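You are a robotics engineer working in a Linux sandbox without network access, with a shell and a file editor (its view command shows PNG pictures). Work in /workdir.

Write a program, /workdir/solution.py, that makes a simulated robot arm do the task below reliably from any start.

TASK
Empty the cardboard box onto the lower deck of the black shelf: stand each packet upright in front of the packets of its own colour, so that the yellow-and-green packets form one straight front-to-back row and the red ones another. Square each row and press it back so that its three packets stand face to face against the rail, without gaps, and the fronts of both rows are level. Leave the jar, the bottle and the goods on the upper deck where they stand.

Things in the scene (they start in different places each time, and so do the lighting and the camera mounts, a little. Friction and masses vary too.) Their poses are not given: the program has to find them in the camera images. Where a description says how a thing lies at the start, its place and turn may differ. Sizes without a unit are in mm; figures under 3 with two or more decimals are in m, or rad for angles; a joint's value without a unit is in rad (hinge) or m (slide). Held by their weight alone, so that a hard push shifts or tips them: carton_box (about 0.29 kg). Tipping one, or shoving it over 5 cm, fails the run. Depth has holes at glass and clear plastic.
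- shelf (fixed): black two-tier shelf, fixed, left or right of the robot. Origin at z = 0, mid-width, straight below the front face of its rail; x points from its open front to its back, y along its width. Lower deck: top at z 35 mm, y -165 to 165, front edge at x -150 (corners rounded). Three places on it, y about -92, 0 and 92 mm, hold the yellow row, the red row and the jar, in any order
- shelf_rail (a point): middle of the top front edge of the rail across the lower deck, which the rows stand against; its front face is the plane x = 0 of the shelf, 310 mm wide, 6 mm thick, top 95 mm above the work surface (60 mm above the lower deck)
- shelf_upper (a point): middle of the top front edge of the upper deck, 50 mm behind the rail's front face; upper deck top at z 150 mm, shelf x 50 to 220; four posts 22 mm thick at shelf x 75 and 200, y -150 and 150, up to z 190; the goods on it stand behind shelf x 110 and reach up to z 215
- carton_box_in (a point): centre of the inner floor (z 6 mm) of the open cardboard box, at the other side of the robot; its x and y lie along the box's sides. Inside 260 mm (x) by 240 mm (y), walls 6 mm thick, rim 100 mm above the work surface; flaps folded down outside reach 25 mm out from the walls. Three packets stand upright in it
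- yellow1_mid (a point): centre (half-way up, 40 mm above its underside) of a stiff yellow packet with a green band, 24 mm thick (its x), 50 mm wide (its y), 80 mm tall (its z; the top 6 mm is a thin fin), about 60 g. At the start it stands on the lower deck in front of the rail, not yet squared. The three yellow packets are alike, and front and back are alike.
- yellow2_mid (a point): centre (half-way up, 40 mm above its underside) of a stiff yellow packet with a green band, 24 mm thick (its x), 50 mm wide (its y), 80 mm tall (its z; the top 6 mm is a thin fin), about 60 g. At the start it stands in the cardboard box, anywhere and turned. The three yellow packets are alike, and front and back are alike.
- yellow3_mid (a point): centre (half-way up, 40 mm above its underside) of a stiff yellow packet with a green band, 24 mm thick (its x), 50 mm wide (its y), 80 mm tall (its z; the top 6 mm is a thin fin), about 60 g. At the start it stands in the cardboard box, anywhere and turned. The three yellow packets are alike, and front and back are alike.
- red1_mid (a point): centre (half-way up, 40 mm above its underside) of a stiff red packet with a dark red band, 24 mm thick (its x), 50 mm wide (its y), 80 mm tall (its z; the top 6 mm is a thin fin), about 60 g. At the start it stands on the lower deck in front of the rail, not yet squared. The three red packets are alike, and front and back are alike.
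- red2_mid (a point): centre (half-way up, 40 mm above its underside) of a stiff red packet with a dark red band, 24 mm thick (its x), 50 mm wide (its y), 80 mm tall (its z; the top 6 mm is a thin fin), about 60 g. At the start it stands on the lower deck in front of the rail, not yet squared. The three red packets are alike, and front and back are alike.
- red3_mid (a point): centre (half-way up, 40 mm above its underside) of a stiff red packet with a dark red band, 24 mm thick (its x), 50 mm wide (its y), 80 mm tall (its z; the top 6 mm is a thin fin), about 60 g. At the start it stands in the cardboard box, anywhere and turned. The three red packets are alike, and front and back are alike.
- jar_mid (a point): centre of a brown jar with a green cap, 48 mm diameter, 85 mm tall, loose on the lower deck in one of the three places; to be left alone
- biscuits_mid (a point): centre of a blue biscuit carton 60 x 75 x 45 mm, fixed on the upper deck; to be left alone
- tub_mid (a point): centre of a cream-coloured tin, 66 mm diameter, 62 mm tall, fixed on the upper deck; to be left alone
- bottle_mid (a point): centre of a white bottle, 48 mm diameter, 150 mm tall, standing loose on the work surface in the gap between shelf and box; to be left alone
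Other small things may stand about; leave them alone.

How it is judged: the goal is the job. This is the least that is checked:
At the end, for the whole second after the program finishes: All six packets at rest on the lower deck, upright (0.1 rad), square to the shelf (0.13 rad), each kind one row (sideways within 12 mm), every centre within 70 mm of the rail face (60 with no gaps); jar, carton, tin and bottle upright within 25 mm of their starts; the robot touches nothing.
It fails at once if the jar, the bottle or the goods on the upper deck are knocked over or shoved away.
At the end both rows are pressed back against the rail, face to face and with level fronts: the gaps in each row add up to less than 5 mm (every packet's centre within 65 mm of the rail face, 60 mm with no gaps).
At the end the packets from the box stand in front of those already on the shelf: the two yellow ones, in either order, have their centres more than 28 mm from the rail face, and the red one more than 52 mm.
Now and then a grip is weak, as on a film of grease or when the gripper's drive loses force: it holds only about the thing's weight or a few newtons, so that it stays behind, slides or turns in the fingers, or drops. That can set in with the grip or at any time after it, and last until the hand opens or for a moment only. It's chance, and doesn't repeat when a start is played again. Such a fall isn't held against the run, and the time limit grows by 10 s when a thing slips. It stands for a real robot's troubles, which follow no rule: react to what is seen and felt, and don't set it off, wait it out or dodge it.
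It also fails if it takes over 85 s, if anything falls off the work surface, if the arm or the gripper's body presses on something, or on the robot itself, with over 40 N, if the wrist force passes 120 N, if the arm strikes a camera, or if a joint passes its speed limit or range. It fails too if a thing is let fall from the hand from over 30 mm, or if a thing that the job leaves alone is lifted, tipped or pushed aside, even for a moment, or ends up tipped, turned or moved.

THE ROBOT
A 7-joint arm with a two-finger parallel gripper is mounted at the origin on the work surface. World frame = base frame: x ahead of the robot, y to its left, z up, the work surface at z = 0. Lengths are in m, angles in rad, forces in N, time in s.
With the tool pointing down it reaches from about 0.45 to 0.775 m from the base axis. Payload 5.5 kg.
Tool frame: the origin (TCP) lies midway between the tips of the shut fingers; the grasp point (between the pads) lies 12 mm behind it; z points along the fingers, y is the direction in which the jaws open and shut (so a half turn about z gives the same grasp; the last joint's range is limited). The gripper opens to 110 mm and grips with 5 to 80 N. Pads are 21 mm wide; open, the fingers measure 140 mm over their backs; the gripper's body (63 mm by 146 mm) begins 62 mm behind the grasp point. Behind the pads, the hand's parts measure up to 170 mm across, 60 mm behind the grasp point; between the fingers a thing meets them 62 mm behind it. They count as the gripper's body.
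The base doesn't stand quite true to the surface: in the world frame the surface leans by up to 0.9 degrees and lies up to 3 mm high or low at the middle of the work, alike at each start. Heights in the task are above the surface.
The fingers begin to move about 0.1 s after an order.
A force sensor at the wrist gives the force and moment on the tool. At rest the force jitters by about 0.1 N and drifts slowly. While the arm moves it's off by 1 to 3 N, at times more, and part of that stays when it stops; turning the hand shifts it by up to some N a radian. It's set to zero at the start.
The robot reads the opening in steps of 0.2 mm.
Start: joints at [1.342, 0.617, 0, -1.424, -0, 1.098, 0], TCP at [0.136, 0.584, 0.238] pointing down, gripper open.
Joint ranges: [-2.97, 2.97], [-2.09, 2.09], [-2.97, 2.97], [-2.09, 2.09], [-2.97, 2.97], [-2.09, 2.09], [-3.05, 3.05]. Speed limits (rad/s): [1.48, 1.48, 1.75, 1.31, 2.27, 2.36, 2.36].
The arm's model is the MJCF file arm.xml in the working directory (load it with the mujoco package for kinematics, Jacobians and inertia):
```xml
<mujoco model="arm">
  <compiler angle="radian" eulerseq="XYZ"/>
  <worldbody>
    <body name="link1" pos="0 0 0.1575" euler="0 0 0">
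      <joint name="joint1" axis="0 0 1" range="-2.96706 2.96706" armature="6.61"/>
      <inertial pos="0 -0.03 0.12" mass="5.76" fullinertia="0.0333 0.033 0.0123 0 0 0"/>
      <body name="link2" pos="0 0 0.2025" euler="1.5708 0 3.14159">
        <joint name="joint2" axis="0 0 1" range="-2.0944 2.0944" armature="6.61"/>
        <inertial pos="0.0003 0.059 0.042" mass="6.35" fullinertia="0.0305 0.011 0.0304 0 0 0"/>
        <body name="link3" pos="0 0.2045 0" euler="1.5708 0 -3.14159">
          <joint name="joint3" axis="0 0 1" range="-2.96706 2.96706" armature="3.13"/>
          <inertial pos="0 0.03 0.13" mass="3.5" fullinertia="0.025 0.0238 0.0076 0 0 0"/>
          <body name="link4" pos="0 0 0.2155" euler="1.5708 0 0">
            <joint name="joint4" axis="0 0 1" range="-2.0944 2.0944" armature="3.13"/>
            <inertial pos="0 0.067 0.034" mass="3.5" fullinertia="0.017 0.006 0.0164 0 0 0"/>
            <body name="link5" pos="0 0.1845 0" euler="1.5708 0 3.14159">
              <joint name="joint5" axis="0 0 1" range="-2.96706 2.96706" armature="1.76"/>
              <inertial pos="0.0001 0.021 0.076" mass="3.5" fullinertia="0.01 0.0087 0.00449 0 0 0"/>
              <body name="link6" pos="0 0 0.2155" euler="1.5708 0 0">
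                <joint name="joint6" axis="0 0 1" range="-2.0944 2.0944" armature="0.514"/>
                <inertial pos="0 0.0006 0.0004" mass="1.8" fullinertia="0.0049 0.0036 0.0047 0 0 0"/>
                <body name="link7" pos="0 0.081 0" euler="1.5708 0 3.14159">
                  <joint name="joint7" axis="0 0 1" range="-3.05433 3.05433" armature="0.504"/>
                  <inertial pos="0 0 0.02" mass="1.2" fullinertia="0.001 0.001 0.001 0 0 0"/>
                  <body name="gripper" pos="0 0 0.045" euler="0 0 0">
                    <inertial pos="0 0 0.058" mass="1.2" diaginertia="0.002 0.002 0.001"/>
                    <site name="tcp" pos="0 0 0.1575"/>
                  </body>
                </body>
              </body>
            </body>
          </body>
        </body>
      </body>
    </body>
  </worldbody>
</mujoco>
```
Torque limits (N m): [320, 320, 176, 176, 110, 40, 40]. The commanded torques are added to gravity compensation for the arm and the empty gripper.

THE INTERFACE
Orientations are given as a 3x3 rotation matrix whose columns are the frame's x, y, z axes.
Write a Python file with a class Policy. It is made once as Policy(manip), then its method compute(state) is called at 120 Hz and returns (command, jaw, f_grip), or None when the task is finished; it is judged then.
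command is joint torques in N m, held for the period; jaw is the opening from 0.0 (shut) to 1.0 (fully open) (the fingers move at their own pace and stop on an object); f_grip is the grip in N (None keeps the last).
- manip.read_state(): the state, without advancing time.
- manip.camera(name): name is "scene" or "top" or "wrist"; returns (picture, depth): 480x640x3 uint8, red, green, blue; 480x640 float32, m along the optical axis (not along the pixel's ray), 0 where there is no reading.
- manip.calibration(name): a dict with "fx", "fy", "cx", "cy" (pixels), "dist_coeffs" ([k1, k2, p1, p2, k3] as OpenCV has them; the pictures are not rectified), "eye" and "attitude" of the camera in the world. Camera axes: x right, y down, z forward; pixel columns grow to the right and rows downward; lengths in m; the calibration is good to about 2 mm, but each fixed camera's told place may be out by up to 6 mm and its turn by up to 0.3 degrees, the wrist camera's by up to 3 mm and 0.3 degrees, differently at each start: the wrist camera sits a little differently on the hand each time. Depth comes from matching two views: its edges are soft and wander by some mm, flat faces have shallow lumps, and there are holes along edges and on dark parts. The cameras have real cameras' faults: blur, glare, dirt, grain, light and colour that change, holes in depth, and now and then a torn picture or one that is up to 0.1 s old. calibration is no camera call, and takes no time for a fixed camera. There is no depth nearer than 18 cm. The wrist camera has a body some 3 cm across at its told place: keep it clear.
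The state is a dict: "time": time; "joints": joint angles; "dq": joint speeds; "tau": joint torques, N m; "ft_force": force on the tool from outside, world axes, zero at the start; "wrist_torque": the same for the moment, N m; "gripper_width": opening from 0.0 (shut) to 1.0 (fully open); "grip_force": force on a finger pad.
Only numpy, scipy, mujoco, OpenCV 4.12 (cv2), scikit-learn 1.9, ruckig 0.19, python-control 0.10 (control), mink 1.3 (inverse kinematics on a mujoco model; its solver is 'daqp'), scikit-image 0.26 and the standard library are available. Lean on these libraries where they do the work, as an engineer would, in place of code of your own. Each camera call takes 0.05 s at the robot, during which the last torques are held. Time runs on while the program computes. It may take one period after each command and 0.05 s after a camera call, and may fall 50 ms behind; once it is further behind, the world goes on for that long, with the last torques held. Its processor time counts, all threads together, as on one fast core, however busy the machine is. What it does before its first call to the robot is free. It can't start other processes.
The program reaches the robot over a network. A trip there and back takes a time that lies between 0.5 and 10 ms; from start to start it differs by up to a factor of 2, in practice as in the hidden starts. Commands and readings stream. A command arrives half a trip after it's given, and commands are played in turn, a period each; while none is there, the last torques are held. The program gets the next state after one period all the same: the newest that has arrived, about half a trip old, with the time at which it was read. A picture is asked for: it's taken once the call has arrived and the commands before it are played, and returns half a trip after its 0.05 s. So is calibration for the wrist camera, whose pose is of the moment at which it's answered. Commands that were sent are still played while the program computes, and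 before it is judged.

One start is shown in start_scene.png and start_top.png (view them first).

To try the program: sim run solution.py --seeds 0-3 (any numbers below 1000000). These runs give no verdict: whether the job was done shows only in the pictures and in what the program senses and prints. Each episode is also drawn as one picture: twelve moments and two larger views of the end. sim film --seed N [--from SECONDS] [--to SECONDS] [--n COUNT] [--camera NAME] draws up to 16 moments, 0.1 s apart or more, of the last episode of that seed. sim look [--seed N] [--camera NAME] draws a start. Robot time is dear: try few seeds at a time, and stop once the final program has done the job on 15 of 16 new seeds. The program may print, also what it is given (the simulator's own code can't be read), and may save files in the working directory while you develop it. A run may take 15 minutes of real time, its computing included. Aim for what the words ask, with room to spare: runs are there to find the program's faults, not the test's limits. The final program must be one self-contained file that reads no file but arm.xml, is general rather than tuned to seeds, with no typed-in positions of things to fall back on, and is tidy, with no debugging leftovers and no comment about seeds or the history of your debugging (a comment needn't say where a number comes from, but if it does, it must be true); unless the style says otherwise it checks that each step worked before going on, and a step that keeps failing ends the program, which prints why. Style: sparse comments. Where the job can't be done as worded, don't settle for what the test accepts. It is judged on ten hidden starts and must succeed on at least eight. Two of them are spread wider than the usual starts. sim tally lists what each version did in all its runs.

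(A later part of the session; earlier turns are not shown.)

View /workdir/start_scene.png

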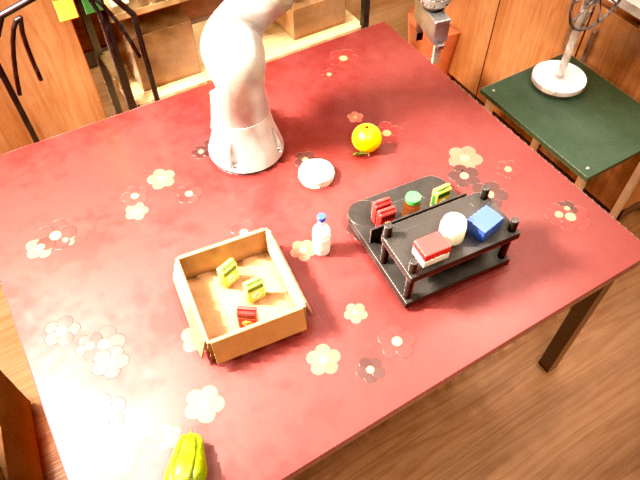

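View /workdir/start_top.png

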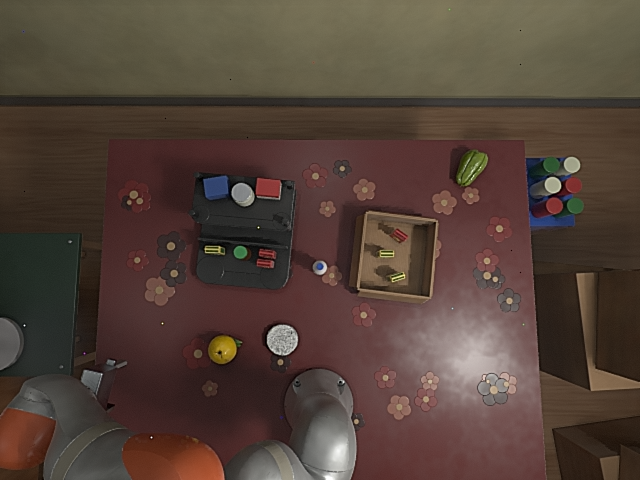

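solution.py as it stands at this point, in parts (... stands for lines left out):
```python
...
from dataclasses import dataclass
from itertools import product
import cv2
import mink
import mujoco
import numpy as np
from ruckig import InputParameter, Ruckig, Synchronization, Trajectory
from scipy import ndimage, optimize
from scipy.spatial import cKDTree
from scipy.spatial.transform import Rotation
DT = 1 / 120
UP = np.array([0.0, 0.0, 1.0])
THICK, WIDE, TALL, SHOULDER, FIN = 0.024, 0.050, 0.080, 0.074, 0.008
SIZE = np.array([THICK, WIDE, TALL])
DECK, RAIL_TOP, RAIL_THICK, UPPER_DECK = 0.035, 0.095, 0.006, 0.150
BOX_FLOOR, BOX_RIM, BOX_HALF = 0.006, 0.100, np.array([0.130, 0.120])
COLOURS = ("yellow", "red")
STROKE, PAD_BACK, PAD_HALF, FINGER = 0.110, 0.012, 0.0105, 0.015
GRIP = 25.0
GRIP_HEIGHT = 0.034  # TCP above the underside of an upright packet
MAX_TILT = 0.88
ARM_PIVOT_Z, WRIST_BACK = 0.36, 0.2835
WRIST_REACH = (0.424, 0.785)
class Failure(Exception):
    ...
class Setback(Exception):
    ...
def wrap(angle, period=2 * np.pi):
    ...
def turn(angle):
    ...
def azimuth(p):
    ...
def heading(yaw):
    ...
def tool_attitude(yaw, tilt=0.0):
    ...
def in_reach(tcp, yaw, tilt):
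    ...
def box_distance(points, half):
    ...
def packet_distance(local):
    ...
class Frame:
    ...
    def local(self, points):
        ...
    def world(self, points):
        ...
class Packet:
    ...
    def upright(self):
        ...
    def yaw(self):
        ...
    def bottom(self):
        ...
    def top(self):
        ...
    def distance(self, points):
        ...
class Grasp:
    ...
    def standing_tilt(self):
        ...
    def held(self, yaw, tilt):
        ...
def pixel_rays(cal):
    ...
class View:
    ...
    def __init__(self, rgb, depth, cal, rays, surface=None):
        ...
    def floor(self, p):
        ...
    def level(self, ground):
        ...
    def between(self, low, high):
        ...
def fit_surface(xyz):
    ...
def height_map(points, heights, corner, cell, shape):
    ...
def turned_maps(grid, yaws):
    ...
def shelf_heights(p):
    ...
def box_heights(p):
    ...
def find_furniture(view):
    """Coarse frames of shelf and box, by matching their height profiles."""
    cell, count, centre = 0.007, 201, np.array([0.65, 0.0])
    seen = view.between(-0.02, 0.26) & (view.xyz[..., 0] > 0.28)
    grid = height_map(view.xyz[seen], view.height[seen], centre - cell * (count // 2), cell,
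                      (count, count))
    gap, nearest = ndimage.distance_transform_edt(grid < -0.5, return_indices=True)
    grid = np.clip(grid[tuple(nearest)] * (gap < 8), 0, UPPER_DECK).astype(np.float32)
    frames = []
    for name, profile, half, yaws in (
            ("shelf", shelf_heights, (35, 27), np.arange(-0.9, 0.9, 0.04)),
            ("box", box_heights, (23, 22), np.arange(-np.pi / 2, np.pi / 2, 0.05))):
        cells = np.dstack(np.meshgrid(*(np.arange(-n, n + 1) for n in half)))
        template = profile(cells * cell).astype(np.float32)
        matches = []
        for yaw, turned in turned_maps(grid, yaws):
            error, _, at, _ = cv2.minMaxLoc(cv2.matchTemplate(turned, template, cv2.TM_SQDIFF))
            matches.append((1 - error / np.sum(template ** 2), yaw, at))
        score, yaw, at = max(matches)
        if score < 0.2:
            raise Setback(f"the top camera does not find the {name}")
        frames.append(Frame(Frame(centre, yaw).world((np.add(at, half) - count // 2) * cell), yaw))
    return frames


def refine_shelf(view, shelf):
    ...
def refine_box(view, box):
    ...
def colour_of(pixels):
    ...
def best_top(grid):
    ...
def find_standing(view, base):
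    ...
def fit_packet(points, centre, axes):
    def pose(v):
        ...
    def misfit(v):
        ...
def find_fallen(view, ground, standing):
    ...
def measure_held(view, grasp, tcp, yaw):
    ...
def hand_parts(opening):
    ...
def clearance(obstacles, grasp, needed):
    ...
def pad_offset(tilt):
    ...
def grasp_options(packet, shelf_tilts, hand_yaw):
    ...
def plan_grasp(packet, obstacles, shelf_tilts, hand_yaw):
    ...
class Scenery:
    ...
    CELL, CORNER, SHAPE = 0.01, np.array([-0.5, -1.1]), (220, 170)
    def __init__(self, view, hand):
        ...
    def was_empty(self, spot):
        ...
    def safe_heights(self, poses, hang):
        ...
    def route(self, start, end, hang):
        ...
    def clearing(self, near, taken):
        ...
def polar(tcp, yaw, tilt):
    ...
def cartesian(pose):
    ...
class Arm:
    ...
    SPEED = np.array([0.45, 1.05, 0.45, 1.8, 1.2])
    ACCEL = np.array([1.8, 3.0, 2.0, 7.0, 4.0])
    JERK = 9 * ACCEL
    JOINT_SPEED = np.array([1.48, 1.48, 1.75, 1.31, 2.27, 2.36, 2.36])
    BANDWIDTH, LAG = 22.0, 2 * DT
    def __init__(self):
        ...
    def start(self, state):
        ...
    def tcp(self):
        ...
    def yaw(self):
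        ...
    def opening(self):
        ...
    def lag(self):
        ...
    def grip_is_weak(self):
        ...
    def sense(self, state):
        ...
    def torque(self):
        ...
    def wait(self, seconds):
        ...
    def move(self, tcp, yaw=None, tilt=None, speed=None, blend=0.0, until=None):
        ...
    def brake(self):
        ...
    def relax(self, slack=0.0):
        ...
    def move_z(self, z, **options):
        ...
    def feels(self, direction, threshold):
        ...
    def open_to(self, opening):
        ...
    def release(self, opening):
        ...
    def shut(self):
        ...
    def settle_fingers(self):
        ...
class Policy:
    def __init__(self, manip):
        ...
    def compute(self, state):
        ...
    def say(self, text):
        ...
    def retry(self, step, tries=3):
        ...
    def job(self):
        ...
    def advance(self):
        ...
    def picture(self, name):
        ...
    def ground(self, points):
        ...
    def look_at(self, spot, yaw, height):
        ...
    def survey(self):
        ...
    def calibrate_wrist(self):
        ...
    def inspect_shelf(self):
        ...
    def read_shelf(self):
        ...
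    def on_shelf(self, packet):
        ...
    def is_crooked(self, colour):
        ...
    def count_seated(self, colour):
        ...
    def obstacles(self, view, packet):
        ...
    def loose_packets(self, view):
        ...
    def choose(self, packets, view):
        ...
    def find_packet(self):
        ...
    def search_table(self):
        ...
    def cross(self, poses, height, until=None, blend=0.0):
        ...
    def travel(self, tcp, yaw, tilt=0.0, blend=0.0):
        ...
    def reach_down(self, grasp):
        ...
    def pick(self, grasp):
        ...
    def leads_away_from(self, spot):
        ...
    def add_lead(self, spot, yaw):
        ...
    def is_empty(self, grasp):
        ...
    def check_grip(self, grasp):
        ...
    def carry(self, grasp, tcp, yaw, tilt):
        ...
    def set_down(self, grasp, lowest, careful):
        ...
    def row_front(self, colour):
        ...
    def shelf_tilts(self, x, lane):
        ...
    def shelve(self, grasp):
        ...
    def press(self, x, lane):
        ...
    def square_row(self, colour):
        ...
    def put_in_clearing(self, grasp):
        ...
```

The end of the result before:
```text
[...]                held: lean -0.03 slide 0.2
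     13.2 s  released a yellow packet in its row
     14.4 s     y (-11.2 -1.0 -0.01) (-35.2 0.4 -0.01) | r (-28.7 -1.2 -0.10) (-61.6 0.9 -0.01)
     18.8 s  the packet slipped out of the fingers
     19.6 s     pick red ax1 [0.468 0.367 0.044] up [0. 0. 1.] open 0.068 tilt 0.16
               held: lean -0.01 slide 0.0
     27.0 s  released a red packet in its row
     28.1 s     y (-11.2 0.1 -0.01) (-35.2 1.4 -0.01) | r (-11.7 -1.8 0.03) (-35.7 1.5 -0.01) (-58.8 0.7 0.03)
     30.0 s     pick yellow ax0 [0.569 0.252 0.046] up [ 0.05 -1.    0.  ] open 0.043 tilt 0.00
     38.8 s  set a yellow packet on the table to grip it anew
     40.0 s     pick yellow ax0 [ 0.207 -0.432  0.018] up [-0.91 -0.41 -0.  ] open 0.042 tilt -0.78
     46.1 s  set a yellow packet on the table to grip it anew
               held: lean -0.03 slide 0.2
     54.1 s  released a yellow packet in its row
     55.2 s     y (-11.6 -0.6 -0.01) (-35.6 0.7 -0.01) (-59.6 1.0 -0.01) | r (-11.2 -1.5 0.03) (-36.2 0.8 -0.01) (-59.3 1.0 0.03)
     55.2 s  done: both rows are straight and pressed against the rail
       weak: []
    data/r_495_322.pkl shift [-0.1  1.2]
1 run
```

```bash
cd /workdir; sed -i 's/if score < 0.2:/if score < 0.4:/' solution.py; awk 'length>115{print FILENAME": "FNR": "length}' solution.py; wc -l solution.py; sed -n '1,40p;455,1100p' solution.py | cut -c1-140 > /tmp/a; head -c 29000 /tmp/a
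```

```bash
cd /workdir; sleep 1; tail -c +29001 /tmp/a
```

```text
1166 solution.py
"""Empty the cardboard box onto the shelf's lower deck, one pressed row per colour.

The top camera finds shelf and box; the wrist camera's depth measures the rail and the packets.
Packets are gripped across their width, so that they can be pressed face to face while held.
Every step is a generator that yields once per control period.
"""
from dataclasses import dataclass
from itertools import product

import cv2
import mink
import mujoco
import numpy as np
from ruckig import InputParameter, Ruckig, Synchronization, Trajectory
from scipy import ndimage, optimize
from scipy.spatial import cKDTree
from scipy.spatial.transform import Rotation

DT = 1 / 120
UP = np.array([0.0, 0.0, 1.0])

THICK, WIDE, TALL, SHOULDER, FIN = 0.024, 0.050, 0.080, 0.074, 0.008
SIZE = np.array([THICK, WIDE, TALL])
DECK, RAIL_TOP, RAIL_THICK, UPPER_DECK = 0.035, 0.095, 0.006, 0.150
BOX_FLOOR, BOX_RIM, BOX_HALF = 0.006, 0.100, np.array([0.130, 0.120])
COLOURS = ("yellow", "red")

STROKE, PAD_BACK, PAD_HALF, FINGER = 0.110, 0.012, 0.0105, 0.015
GRIP = 25.0
GRIP_HEIGHT = 0.034  # TCP above the underside of an upright packet
MAX_TILT = 0.88
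ARM_PIVOT_Z, WRIST_BACK = 0.36, 0.2835
WRIST_REACH = (0.424, 0.785)


class Failure(Exception):
    """The job cannot go on."""


class Setback(Exception):
    for rise in (0.0, 0.04, 0.08) if grasp.tilt else (0.0,):
        local = (obstacles - grasp.tcp - rise * UP) @ attitude
        for centre, half in hand_parts(grasp.opening):
            room = min(room, box_distance(local - centre, half).min(initial=1.0))
            if room < needed:
                return room
    return room


def pad_offset(tilt):
    """How far the TCP stays short of a packet's centre, to keep the pads off the packet behind it."""
    return 0.0035 + 2 * PAD_BACK * max(np.sin(tilt), 0)


def grasp_options(packet, shelf_tilts, hand_yaw):
    """Yield (cost, grasp); grasps that leave fewer steps to do are cheaper."""
    tilts = {0.0, *shelf_tilts[:3], 0.3, -0.3, 0.55, -0.55, 0.78, -0.78}
    for axis, side, tilt in product(range(3), (-1, 1), tilts):
        jaw = packet.axes[:, axis]
        yaw = azimuth(jaw) + side * np.pi / 2
        if abs(jaw[2]) > 0.45 or not in_reach(packet.centre, yaw, tilt):
            continue
        forward = heading(yaw)
        direct = packet.upright and axis == 1 and tilt in shelf_tilts
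        standing_tilt = Grasp(packet, axis, packet.centre, yaw, tilt, 0).standing_tilt()
        steps = 0 if direct else 3 if axis == 2 else 1 if abs(standing_tilt) < MAX_TILT else 2
        cost = 0.015 * steps + 0.02 * min(abs(tilt), 0.4) + 0.001 * abs(wrap(yaw - hand_yaw))
        spare = 0 if packet.upright else max(np.abs(forward @ packet.axes) @ SIZE / 2 - 0.018, 0)
        offset = pad_offset(tilt) if direct else PAD_BACK * np.sin(tilt)
        lowest = max(packet.bottom + 0.007 + PAD_HALF * abs(np.sin(tilt)) / 2,
                     packet.top - TALL + GRIP_HEIGHT + 0.03 * min(abs(tilt), 0.3))
        most = max(packet.top - lowest - (0.018 if packet.upright else 0.01), 0)
        rises = np.minimum([0, 0.006, 0.012, 0.02, most], most)
        width = SIZE[axis] + abs(jaw[2]) * (packet.top - packet.bottom) / 2
        for shift, rise, play in product({0, -spare, spare}, set(rises), (0.018, 0.008)):
            tcp = np.r_[(packet.centre + (shift - offset) * forward)[:2], lowest + rise]
            yield (cost + 0.1 * abs(shift) + 0.25 * rise + 0.001 * (play < 0.01),
                   Grasp(packet, axis, tcp, yaw, tilt, width + play, direct))


def plan_grasp(packet, obstacles, shelf_tilts, hand_yaw):
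    """The best grasp with room around it, or None."""
    ample, least = 0.008, 0.002
    offset = obstacles - packet.centre
    near = obstacles[np.linalg.norm(offset[:, :2], axis=1) < np.minimum(0.1 + 2 * offset[:, 2].clip(0), 0.32)]
    near = near[packet.distance(near) > 0.006]
    near = near[np.unique(np.round(near / 0.004), axis=0, return_index=True)[1]]
    best, best_score = None, -np.inf
    for cost, grasp in sorted(grasp_options(packet, shelf_tilts, hand_yaw), key=lambda option: option[0]):
        needed = max(least, best_score + cost)
        if needed >= ample:
            break
        room = clearance(near, grasp, needed)
        if room > needed:
            best, best_score = grasp, min(room, ample) - cost
            best.tight = room < ample
    return best


class Scenery:
    """What stood on the table at the start, as the top camera saw it."""

    CELL, CORNER, SHAPE = 0.01, np.array([-0.5, -1.1]), (220, 170)

    def __init__(self, view, hand):
        raised = view.between(0.02, 0.26) & (np.hypot(view.xyz[..., 0], view.xyz[..., 1]) > 0.2)
        raised &= np.linalg.norm(view.xyz[..., :2] - hand[:2], axis=-1) > 0.15
        self.points, self.heights = view.xyz[raised], view.height[raised]
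        self.table = cKDTree(view.xyz[view.between(-0.012, 0.012)][:, :2])
        grid = height_map(self.points, self.points[:, 2], self.CORNER, self.CELL, self.SHAPE)
        self.roof = cv2.dilate(grid, cv2.getStructuringElement(cv2.MORPH_ELLIPSE, (7, 7))).clip(0)
        corners = np.array(list(product((-1, 0, 1), (-1, -0.5, 0, 0.5, 1), (-1, 1))))
        self.hand = np.vstack([centre + half * corners for centre, half in hand_parts(0.08)])
        self.load = 0.025 * corners * [1, 1, 0]

    def was_empty(self, spot):
        to_thing = np.linalg.norm(self.points[:, :2] - spot[:2], axis=1).min()
        return self.table.query(spot[:2])[0] < min(to_thing, 0.025)

    def safe_heights(self, poses, hang):
        """TCP heights at which the hand, with a load `hang` m below it, is clear along a route."""
        heights = []
        for pose in (p for leg in zip(poses, poses[1:]) for p in np.linspace(*leg, 12)):
            points = np.vstack([self.hand @ tool_attitude(pose[1] + pose[3], pose[4]).T, self.load - hang * UP])
            col, row = np.round((points[:, :2] + cartesian(pose)[:2] - self.CORNER) / self.CELL).astype(int).T
            heights.append(max(np.max(self.roof[row, col] - points[:, 2]) + 0.035, 0.11 + hang))
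        return np.array(heights)

    def route(self, start, end, hang):
        """Poses for a carry: swing across at the radius that passes over the lowest things."""
        routes = [(np.inf, [start, end])]
        for radius in np.arange(0.45, 0.7, 0.03):
            poses = [start, np.r_[radius, start[1:]], np.r_[radius, end[1:]], end]
            if all(in_reach(cartesian(p), p[1] + p[3], p[4]) for p in np.linspace(*poses[1:3], 6)):
                heights = self.safe_heights(poses, hang)
                detour = abs(radius - start[0]) + abs(radius - end[0])
                cramped = max(0.52 - radius, 0)
                routes.append((heights.max() + heights[12:24].mean() + 0.05 * detour + 0.6 * cramped, poses))
        return min(routes, key=lambda route: route[0])[1]

    def clearing(self, near, taken):
        """A spot of open table where the hand has room to tilt either way."""
        things = [(self.points[self.heights > low], np.array(half)) for low, half in
                  ((0.02, (0.11, 0.12)), (0.05, (0.11, 0.2)), (0.11, (0.12, 0.3)))]
        things.append((np.repeat(np.reshape(taken, (-1, 2)), 3, axis=0), np.array((0.15, 0.24))))
        ring = 0.1 * np.array([heading(a)[:2] for a in np.arange(8) * np.pi / 4])
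        spots = [Frame(r * heading(a)[:2], a) for a in np.arange(-1.7, 1.7, 0.08) for r in (0.48, 0.54, 0.6)]
        for spot in sorted(spots, key=lambda s: np.linalg.norm(s.origin - near[:2])):
            if self.table.query(spot.origin + ring)[0].max() < 0.015 and all(
                    np.count_nonzero(box_distance(spot.local(p), half) < 0) < 3 for p, half in things):
                return spot.origin
        raise Failure("there is no clear spot on the table to set a packet upright")


# ------------------------------------------------------------------ motion

def polar(tcp, yaw, tilt):
    return np.array([np.hypot(*tcp[:2]), azimuth(tcp), tcp[2], wrap(yaw - azimuth(tcp)), tilt])


def cartesian(pose):
    return pose[0] * heading(pose[1]) + pose[2] * UP


class Arm:
    """Tool moves in (radius, azimuth, z, yaw - azimuth, tilt), tracked by computed torque."""

    SPEED = np.array([0.45, 1.05, 0.45, 1.8, 1.2])
    ACCEL = np.array([1.8, 3.0, 2.0, 7.0, 4.0])
    JERK = 9 * ACCEL
    JOINT_SPEED = np.array([1.48, 1.48, 1.75, 1.31, 2.27, 2.36, 2.36])
    BANDWIDTH, LAG = 22.0, 2 * DT

    def __init__(self):
        self.model = mujoco.MjModel.from_xml_path("arm.xml")
        self.model.opt.gravity[:] = 0
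        self.data = mujoco.MjData(self.model)
        self.ik = mink.Configuration(self.model)
        self.tool_task = mink.FrameTask("tcp", "site", 1.0, 0.5)
        self.posture_task = mink.PostureTask(self.model, cost=3e-3 * np.array([0, 0, 1, 0, 1, 0, 0]))
        self.posture_task.set_target(np.zeros(7))
        caps = {f"joint{i + 1}": 0.88 * v for i, v in enumerate(self.JOINT_SPEED)}
        self.limits = [mink.ConfigurationLimit(self.model, min_distance_from_limits=0.02),
                       mink.VelocityLimit(self.model, caps)]
        self.planner = Ruckig(5)
        self.segments = []
        self.clock, self.rate, self.braking, self.coasting = 0.0, 1.0, False, False
        self.velocity, self.integral = np.zeros(7), np.zeros(7)
        self.force = np.zeros(3)
        self.jaw = 1.0

    def start(self, state):
        self.ik.update(np.array(state["joints"]))
        tool = self.ik.get_transform_frame_to_world("tcp", "site")
        yaw = azimuth(tool.rotation().as_matrix()[:, 1]) - np.pi / 2
        self.goal = polar(tool.translation(), yaw, 0.0)
        self.reference = self.goal.copy()
        self.sense(state)

    @property
    def tcp(self):
        return cartesian(self.goal)

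    @property
    def yaw(self):
        return self.goal[1] + self.goal[3]

    @property
    def opening(self):
        return self.state["gripper_width"] * STROKE

    @property
    def lag(self):
        """Where the TCP is, relative to where the joints are told to put it."""
        return self.data.site_xpos[0] - self.ik.data.site_xpos[0]

    @property
    def grip_is_weak(self):
        return self.state["grip_force"] < 0.75 * GRIP

    def sense(self, state):
        self.state = state
        self.force += 0.5 * (state["ft_force"] - self.force)

    def torque(self):
        self.clock += self.rate * DT
        self.segments = [(t, s) for t, s in self.segments if self.clock < t + s.duration]
        self.reference = self.goal + sum(np.array(s.at_time(self.clock - t)[0]) for t, s in self.segments)
        p = self.reference
        self.tool_task.set_target(mink.SE3.from_rotation_and_translation(
            mink.SO3.from_matrix(tool_attitude(p[1] + p[3], p[4])), cartesian(p)))
        velocity = mink.solve_ik(self.ik, [self.tool_task, self.posture_task], DT, "daqp", 1e-6,
                                 limits=self.limits)
        self.ik.integrate_inplace(velocity, DT)
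        accel = np.clip((velocity - self.velocity) / DT, -15, 15)
        self.velocity = velocity
        if not self.braking:  # slow the clock before a joint nears its speed limit
            share = np.max(np.abs(velocity) / self.JOINT_SPEED)
            self.rate = np.clip(self.rate + min(0.3 * self.rate * (0.72 - share), 0.02), 0.1, 1.0)

        self.data.qpos[:], self.data.qvel[:] = self.state["joints"], velocity
        mujoco.mj_forward(self.model, self.data)
        error = self.ik.q - velocity * self.LAG - self.state["joints"]
        self.integral = np.clip(self.integral + 3 * DT * error, -0.002, 0.002)
        w = self.BANDWIDTH
        wanted = (accel + w * w * (error + self.integral)
                  + 1.6 * w * (velocity - 0.75 * self.LAG * accel - self.state["dq"]))
        if self.coasting:  # this torque is held during a picture, so leave out the feedback
            wanted = np.zeros(7)
        torque = np.zeros(7)
        mujoco.mj_mulM(self.model, self.data, torque, wanted)
        return torque + self.data.qfrc_bias

    def wait(self, seconds):
        for _ in range(round(seconds / DT)):
            yield

    def move(self, tcp, yaw=None, tilt=None, speed=None, blend=0.0, until=None):
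        """Move the TCP; the next move may start `blend` s early. True if `until` stopped it."""
        target = polar(tcp, self.yaw if yaw is None else yaw, self.goal[4] if tilt is None else tilt)
        request = InputParameter(5)
        request.current_position, request.target_position = self.goal - target, np.zeros(5)
        scale = 1.0 if speed is None else speed / self.SPEED[0]
        request.max_velocity = self.SPEED * [scale, scale * 0.8, scale, 1, 1]
        request.max_acceleration = self.ACCEL * min(1.0, 3 * scale)
        request.max_jerk = self.JERK
        request.synchronization = Synchronization.Phase
        segment = Trajectory(5)
        self.planner.calculate(request, segment)
        self.segments.append((self.clock, segment))
        self.goal = target
        while self.segments and max(t + s.duration for t, s in self.segments) - self.clock > blend:
            if until and until():
                yield from self.brake()
                return True
            yield
        return False

    def brake(self):
        self.braking = True
        step = self.rate * min(1.0, 10 * DT / (np.abs(self.velocity).max() + 1e-6))
        while self.rate > 0:
            self.rate = max(self.rate - step, 0.0)
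            yield
        self.goal, self.segments = self.reference.copy(), []
        self.rate, self.braking = 1.0, False

    def relax(self, slack=0.0):
        """Come to rest where the tool is, so that it no longer pushes."""
        yield from self.wait(0.08)
        self.integral[:] = 0
        yield from self.move(self.tcp + self.lag - slack)

    def move_z(self, z, **options):
        return (yield from self.move(np.r_[self.tcp[:2], z], **options))

    def feels(self, direction, threshold):
        """A test for resistance against `direction`, beyond the present reading."""
        zero = self.force.copy()
        return lambda: (zero - self.force) @ direction > threshold

    def open_to(self, opening):
        self.jaw = min(opening / STROKE, 1.0)

    def release(self, opening):
        self.open_to(opening)
        yield from self.settle_fingers()

    def shut(self):
        self.jaw = 0.0
        yield from self.settle_fingers()

    def settle_fingers(self):
        yield from self.wait(0.15)
        for _ in range(25):
            before = self.opening
            yield from self.wait(0.06)
            if abs(self.opening - before) < 0.0005:
                return


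# -------------------------------------------------------------------- task

class Policy:
    def __init__(self, manip):
        self.manip = manip
        self.arm = Arm()
        self.rays = {}
        self.camera_shift = np.zeros(2)
        self.overview = self.scenery = self.shelf = self.box = None
        self.shelf_view = None  # None while the shelf may have changed since it was last seen
        self.deck_z = None
        self.shelved = 3
        self.lanes, self.rows, self.strays = {}, {}, []
        self.leads = []  # frames on the table where a packet may be
        self.steps = None

    def compute(self, state):
        if self.steps is None:
            self.arm.start(state)
            self.steps = self.job()
        self.arm.sense(state)
        try:
            next(self.steps)
        except StopIteration:
            return None
        except Failure as failure:
            self.say(f"stopped: {failure}")
            return None
        return self.arm.torque(), self.arm.jaw, GRIP

    def say(self, text):
        print(f"{self.arm.state['time']:5.1f} s  {text}")

    def retry(self, step, tries=3):
        for _ in range(tries):
            try:
                return (yield from step())
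            except Setback as setback:
                reason = str(setback)
                self.say(reason)
        raise Failure(f"after {tries} tries, {reason}")

    def job(self):
        yield from self.retry(self.survey)
        yield from self.retry(self.calibrate_wrist)
        for _ in range(16):
            if (yield from self.retry(self.advance, tries=5)):
                self.say("done: both rows are straight and pressed against the rail")
                return
        raise Failure("the rows are still not right after repeated corrections")

    def advance(self):
        """Do the next thing that the shelf needs. True when it needs nothing."""
        if self.shelf_view is None:
            yield from self.inspect_shelf()
        full = all(len(row) >= 3 for row in self.rows.values())
        untidy = [c for c in COLOURS if self.is_crooked(c) or (full and self.count_seated(c) < 3)]
        try:
            if untidy and not self.strays:
                yield from self.square_row(untidy[0])
            elif self.strays or not full:
                grasp = yield from self.find_packet()
                yield from self.pick(grasp)
                yield from (self.shelve if grasp.suits_shelf else self.put_in_clearing)(grasp)
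            else:
                return True
        except Setback:
            if self.ground(self.arm.tcp) == DECK:
                self.shelf_view = None
            raise
        return False

    # Looking

    def picture(self, name):
        yield from self.arm.wait(0.14)
        self.arm.coasting = True
        yield
        self.arm.coasting = False
        rgb, depth = self.manip.camera(name)
        cal = dict(self.manip.calibration(name))
        if name not in self.rays:
            self.rays[name] = pixel_rays(cal)
        if name == "wrist":
            cal["eye"] = cal["eye"] + np.r_[turn(self.arm.yaw) @ self.camera_shift, 0]
        return View(rgb, depth, cal, self.rays[name], self.overview.surface if self.overview else None)

    def ground(self, points):
        on_deck = shelf_heights(self.shelf.local(points)) > 0
        in_box = box_distance(self.box.local(points), BOX_HALF) < 0
        return DECK * on_deck + BOX_FLOOR * in_box

    def look_at(self, spot, yaw, height):
        """Wrist picture of `spot`, centred in the part of the image that the fingers leave free."""
        tcp = spot - turn(yaw) @ [0.069 - 0.11 * height, -0.016]
        nearest = np.sqrt(WRIST_REACH[0] ** 2 - (height + WRIST_BACK - ARM_PIVOT_Z) ** 2) + 0.01
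        tcp *= np.clip(np.hypot(*tcp), nearest, 0.73) / np.hypot(*tcp)
        self.arm.open_to(max(self.arm.opening, WIDE))
        yield from self.travel(np.r_[tcp, height], yaw)
        view = yield from self.picture("wrist")
        view.level(self.ground)
        return view

    def survey(self):
        self.overview = None
        self.overview = yield from self.picture("top")
        self.shelf, self.box = find_furniture(self.overview)
        self.scenery = Scenery(self.overview, self.arm.tcp)

    def calibrate_wrist(self):
        """See the red packets with the hand turned two ways, which shows the camera's offset."""
        self.lanes = {}
        yield from self.inspect_shelf()
        red, yaw = self.rows["red"], self.arm.yaw
        if self.shelved < 3 or not red:
            raise Setback("the packets on the shelf are not all found")
        spot = np.mean([p.centre[:2] for p in red], axis=0)
        view = yield from self.look_at(spot, yaw + np.copysign(np.pi / 2, self.box.origin[1]), 0.25)
        moved = [(a.centre - b.centre)[:2] for a in find_standing(view, DECK) for b in red
                 if np.linalg.norm(a.centre - b.centre) < 0.012]
        if not moved or np.ptp(moved, axis=0).max() > 0.004:
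            raise Setback("two views of the shelf do not agree")
        self.camera_shift = np.linalg.solve(turn(yaw) - turn(self.arm.yaw), np.mean(moved, axis=0))
        shift = turn(yaw) @ self.camera_shift
        self.shelf.origin = self.shelf.origin + shift
        for packet in sum(self.rows.values(), self.strays):
            packet.centre[:2] += shift

    def inspect_shelf(self):
        """Read the shelf; anything unexpected is checked with a second picture."""
        for _ in range(2):
            yield from self.read_shelf()
            count = sum(map(len, self.rows.values()))
            if count == self.shelved and not self.strays:
                return
        self.say(f"{count} packets stand in the rows, {len(self.strays)} astray on the shelf")
        self.shelved = count

    def read_shelf(self):
        """Sort what is on the lower deck into rows, back to front, and strays."""
        view = yield from self.look_at(self.shelf.world([-0.055, 0]), self.shelf.yaw, 0.25)
        self.shelf = refine_shelf(view, self.shelf)
        self.deck_z = view.floor(self.shelf.world([-0.04, 0])) + DECK
        standing = [p for p in find_standing(view, DECK) if self.ground(p.centre) == DECK]
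        standing.sort(key=lambda p: -self.on_shelf(p)[0])
        self.rows = {colour: [] for colour in COLOURS}
        self.strays = [p for p in find_fallen(view, self.ground, standing) if self.ground(p.centre) == DECK]
        for colour in COLOURS:
            own = [p for p in standing if p.colour == colour]
            if colour not in self.lanes:
                if not own:
                    raise Setback(f"no {colour} packet is found on the shelf")
                self.lanes[colour] = np.mean([self.on_shelf(p)[1] for p in own])
            for packet in own:
                x, y, skew = self.on_shelf(packet)
                in_row = x < 0 and abs(y - self.lanes[colour]) < 0.025 and abs(skew) < 0.7
                (self.rows[colour] if in_row else self.strays).append(packet)
        self.shelf_view = view

    def on_shelf(self, packet):
        return (*self.shelf.local(packet.centre), wrap(packet.yaw - self.shelf.yaw, np.pi))

    def is_crooked(self, colour):
        """Whether a row is too far out of line to be squared by pushing the next packet against it."""
        return any(abs(y - self.lanes[colour]) > 0.007 or abs(skew) > 0.35
                   for _, y, skew in map(self.on_shelf, self.rows[colour]))

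    def count_seated(self, colour):
        """How many packets of a row, from the back, stand square, in line and without gaps."""
        poses = [self.on_shelf(p) for p in self.rows[colour]]
        if self.is_crooked(colour) or np.ptp([y for _, y, _ in poses]) > 0.004:
            return 0
        seated = [x > -THICK * (i + 0.5) - 0.002 and abs(skew) < 0.07 for i, (x, _, skew) in enumerate(poses)]
        return (seated + [False]).index(False)

    def obstacles(self, view, packet):
        xyz = view.xyz[::3, ::3]
        points = xyz[view.height[::3, ::3] - self.ground(xyz) > 0.012]
        # Lone points are smeared depth edges.
        points = points[cKDTree(points).query(points, k=[5])[0][:, 0] < 0.005]
        outline = [p for s in (-1, 1) for u in np.linspace(-1, 1, 60) for p in ((s, u), (u, s))]
        walls = self.box.world(BOX_HALF * outline)
        rim = np.c_[walls, view.floor(walls) + BOX_RIM]
        old = self.scenery.points
        old = old[(old[:, 2] > 0.135) | (np.linalg.norm(old[:, :2] - packet.centre[:2], axis=1) > 0.12)]
        return np.vstack([points, rim, old])

    def loose_packets(self, view):
        """Packets in view that are in the box or have come to be on the table."""
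        standing = find_standing(view, BOX_FLOOR / 2)
        for packet in standing:
            packet.centre[2] += self.ground(packet.centre) - BOX_FLOOR / 2
        packets = standing + find_fallen(view, self.ground, standing + sum(self.rows.values(), []))
        return [p for p in packets if self.ground(p.centre) == BOX_FLOOR
                or (self.ground(p.centre) == 0 and self.scenery.was_empty(p.centre))]

    def choose(self, packets, view):
        """A grasp on one of the packets, for preference one that can go straight to the shelf."""
        best = None
        for packet in sorted(packets, key=lambda p: (not p.upright, np.hypot(*self.shelf.local(p.centre)))):
            tilts = self.shelf_tilts(self.row_front(packet.colour) - THICK, self.lanes[packet.colour])
            grasp = plan_grasp(packet, self.obstacles(view, packet), tilts, self.arm.yaw)
            if grasp and grasp.suits_shelf:
                return grasp
            best = best or grasp
        return best

    def find_packet(self):
        """A grasp on a packet that is out of place: on the deck, on the table or in the box."""
        if self.strays:
            if grasp := self.choose(self.strays, self.shelf_view):
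                return grasp
            self.shelf_view = None
            raise Setback("a packet is astray on the shelf where it cannot be gripped")
        packets = []
        while self.leads:
            lead = self.leads.pop()
            view = yield from self.look_at(lead.origin, lead.yaw, 0.32)
            packets += (seen := [p for p in self.loose_packets(view) if self.ground(p.centre) == 0])
            if grasp := self.choose(seen, view):
                return grasp
        yaw = self.shelf.yaw + wrap(self.box.yaw - self.shelf.yaw, np.pi / 2)
        view = yield from self.look_at(self.box.origin, yaw, 0.32)
        self.box = refine_box(view, self.box)
        packets += (seen := self.loose_packets(view))
        if grasp := self.choose(seen, view):
            return grasp
        self.leads = yield from self.search_table()
        if not self.leads:
            self.shelf_view = None
        raise Setback("no remaining packet can be gripped" if packets else "a packet is missing")

    def search_table(self):
        """Spots where the top camera now sees something that was not there at the start."""
        aside = np.copysign(1.3, self.box.origin[1])
        yield from self.travel(0.55 * heading(aside) + 0.3 * UP, aside)
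        view = yield from self.picture("top")
        new = view.between(0.012, 0.1) & (np.abs(self.overview.height) < 0.008)
        labels, count = ndimage.label(ndimage.binary_opening(new, iterations=2))
        spots = [view.xyz[labels == i + 1].mean(axis=0)[:2].astype(float) for i in range(count)]
        return [Frame(s, azimuth(s)) for s in spots
                if 0.22 < np.hypot(*s) < 0.9 and abs(azimuth(s)) < 1.8 and self.ground(s) == 0]

    # Moving and handling

    def cross(self, poses, height, until=None, blend=0.0):
        for pose in poses[1:]:
            if (yield from self.arm.move(np.r_[cartesian(pose)[:2], height], pose[1] + pose[3], pose[4],
                                         until=until, blend=blend if pose is poses[-1] else 0.35)):
                return

    def travel(self, tcp, yaw, tilt=0.0, blend=0.0):
        """Rise and cross to `tcp`, or to a safe height above it, with an empty hand."""
        poses = [self.arm.goal, polar(tcp, yaw, tilt)]
        height = self.scenery.safe_heights(poses, 0.0).max()
        if self.arm.tcp[2] < height - 0.005:
            yield from self.arm.move_z(height, blend=0.18)
        yield from self.cross(poses, max(height, tcp[2]), blend=blend)

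    def reach_down(self, grasp):
        arm = self.arm
        arm.open_to(grasp.opening)
        yield from self.travel(grasp.tcp, grasp.yaw, grasp.tilt, blend=0.1)
        speed = 0.07 if grasp.tight else 0.2
        if (yield from arm.move_z(grasp.tcp[2], speed=speed, until=arm.feels(-UP, 14))):
            yield from arm.move_z(arm.tcp[2] + 0.003)
            if arm.tcp[2] > grasp.packet.top - 0.009:
                raise Setback("the hand met something on the way down")
            grasp.tcp = arm.tcp

    def pick(self, grasp):
        arm = self.arm
        if self.ground(grasp.packet.centre) == 0:
            self.add_lead(grasp.packet.centre, grasp.yaw)
        yield from self.reach_down(grasp)
        yield from arm.shut()
        if abs(arm.opening - SIZE[grasp.axis]) > 0.007:
            yield from arm.release(grasp.opening)
            raise Setback("the grip missed the packet")
        self.strays = [p for p in self.strays if p is not grasp.packet]

    def leads_away_from(self, spot):
        return [lead for lead in self.leads if np.linalg.norm(lead.origin - spot[:2]) > 0.1]

    def add_lead(self, spot, yaw):
        self.leads = self.leads_away_from(spot) + [Frame(spot[:2], yaw)]

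    def is_empty(self, grasp):
        return self.arm.opening < SIZE[grasp.axis] - 0.009

    def check_grip(self, grasp):
        if self.is_empty(grasp):
            tcp = self.arm.tcp
            if np.linalg.norm(self.shelf.local(tcp) + [0.05, 0]) < 0.33 and self.ground(tcp) != BOX_FLOOR:
                self.shelf_view = None
            if self.ground(tcp) != BOX_FLOOR or np.linalg.norm(tcp[:2] - grasp.tcp[:2]) > 0.03:
                self.add_lead(tcp, azimuth(tcp))
            raise Setback("the packet slipped out of the fingers")

    def carry(self, grasp, tcp, yaw, tilt):
        """Lift the packet and bring it above `tcp`; put it back if the grip gives on the way up."""
        arm = self.arm
```

```text
  hang = max(grasp.tcp[2] - grasp.packet.bottom, -grasp.held(yaw, tilt).bottom)
        start, end = arm.goal, polar(tcp, yaw, tilt)
        poses = self.scenery.route(start, end, hang) if abs(end[1] - start[1]) > 0.15 else [start, end]
        height = max(self.scenery.safe_heights(poses, hang).max(), start[2])
        if start[2] > height - 0.03:
            yield from arm.move_z(height, blend=0.15)
        elif (yield from arm.move_z(height, blend=0.15, until=lambda: arm.grip_is_weak)):
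            yield from self.set_down(grasp, start[2], min(start[2] + 0.012, arm.tcp[2]))
            yield from arm.release(grasp.opening)
            raise Setback("the grip gave way, so the packet was put back")
        self.leads = self.leads_away_from(grasp.tcp)
        yield from self.cross(poses, height, until=lambda: self.is_empty(grasp))
        self.check_grip(grasp)

    def set_down(self, grasp, lowest, careful):
        """Lower the packet to its support, slowly from the height `careful`. True if that was felt."""
        arm = self.arm
        for z, speed, force in ((careful, 0.2, 10), (lowest, 0.04, 3.5)):
            touches = arm.feels(-UP, force)
            felt = yield from arm.move_z(z, speed=speed, until=lambda: touches() or self.is_empty(grasp))
            self.check_grip(grasp)
            if felt:
                yield from arm.relax()
                return True
            yield from arm.wait(0.04)
        return False

    def row_front(self, colour):
        poses = [self.on_shelf(p) for p in self.rows[colour]]
        return min((x - (THICK * np.cos(a) + WIDE * abs(np.sin(a))) / 2 for x, _, a in poses), default=0.0)

    def shelf_tilts(self, x, lane):
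        """Tilts, smallest first, with which the hand reaches a packet at that place on the shelf."""
        tilts = [tilt for tilt in (0.0, 0.08, 0.16, 0.24, 0.3, 0.36)
                 if in_reach(self.shelf.world([x - pad_offset(tilt), lane]), self.shelf.yaw, tilt)]
        if not tilts:
            raise Failure("the row is out of the arm's reach")
        return tilts

    def shelve(self, grasp):
        """Stand the held packet in front of its row and press the row back with it."""
        arm, colour = self.arm, grasp.packet.colour
        lane, yaw = self.lanes[colour], self.shelf.yaw
        held = grasp.held(yaw, grasp.tilt)
        offset = held.centre @ heading(yaw)
        above = self.shelf.world([self.row_front(colour) - THICK - offset, lane])
        z = self.deck_z - held.bottom + 0.001
        yield from self.carry(grasp, np.r_[above, z], yaw, grasp.tilt)
        for _ in range(2):
            view = yield from self.picture("wrist")
            self.check_grip(grasp)
            now = measure_held(view, grasp, arm.tcp, yaw)
            if now.packet.upright:
                break
        else:
            self.say("the packet has turned in the fingers")
            return (yield from self.put_in_clearing(now))
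        self.shelf_view = None
        slide = max(held.bottom - now.held(yaw, grasp.tilt).bottom, 0)
        if (yield from self.set_down(grasp, z, z + slide + 0.005)):
            if arm.tcp[2] > z + 0.05:
                self.say("something is in the way of the packet")
                yield from arm.move_z(now.tcp[2])
```

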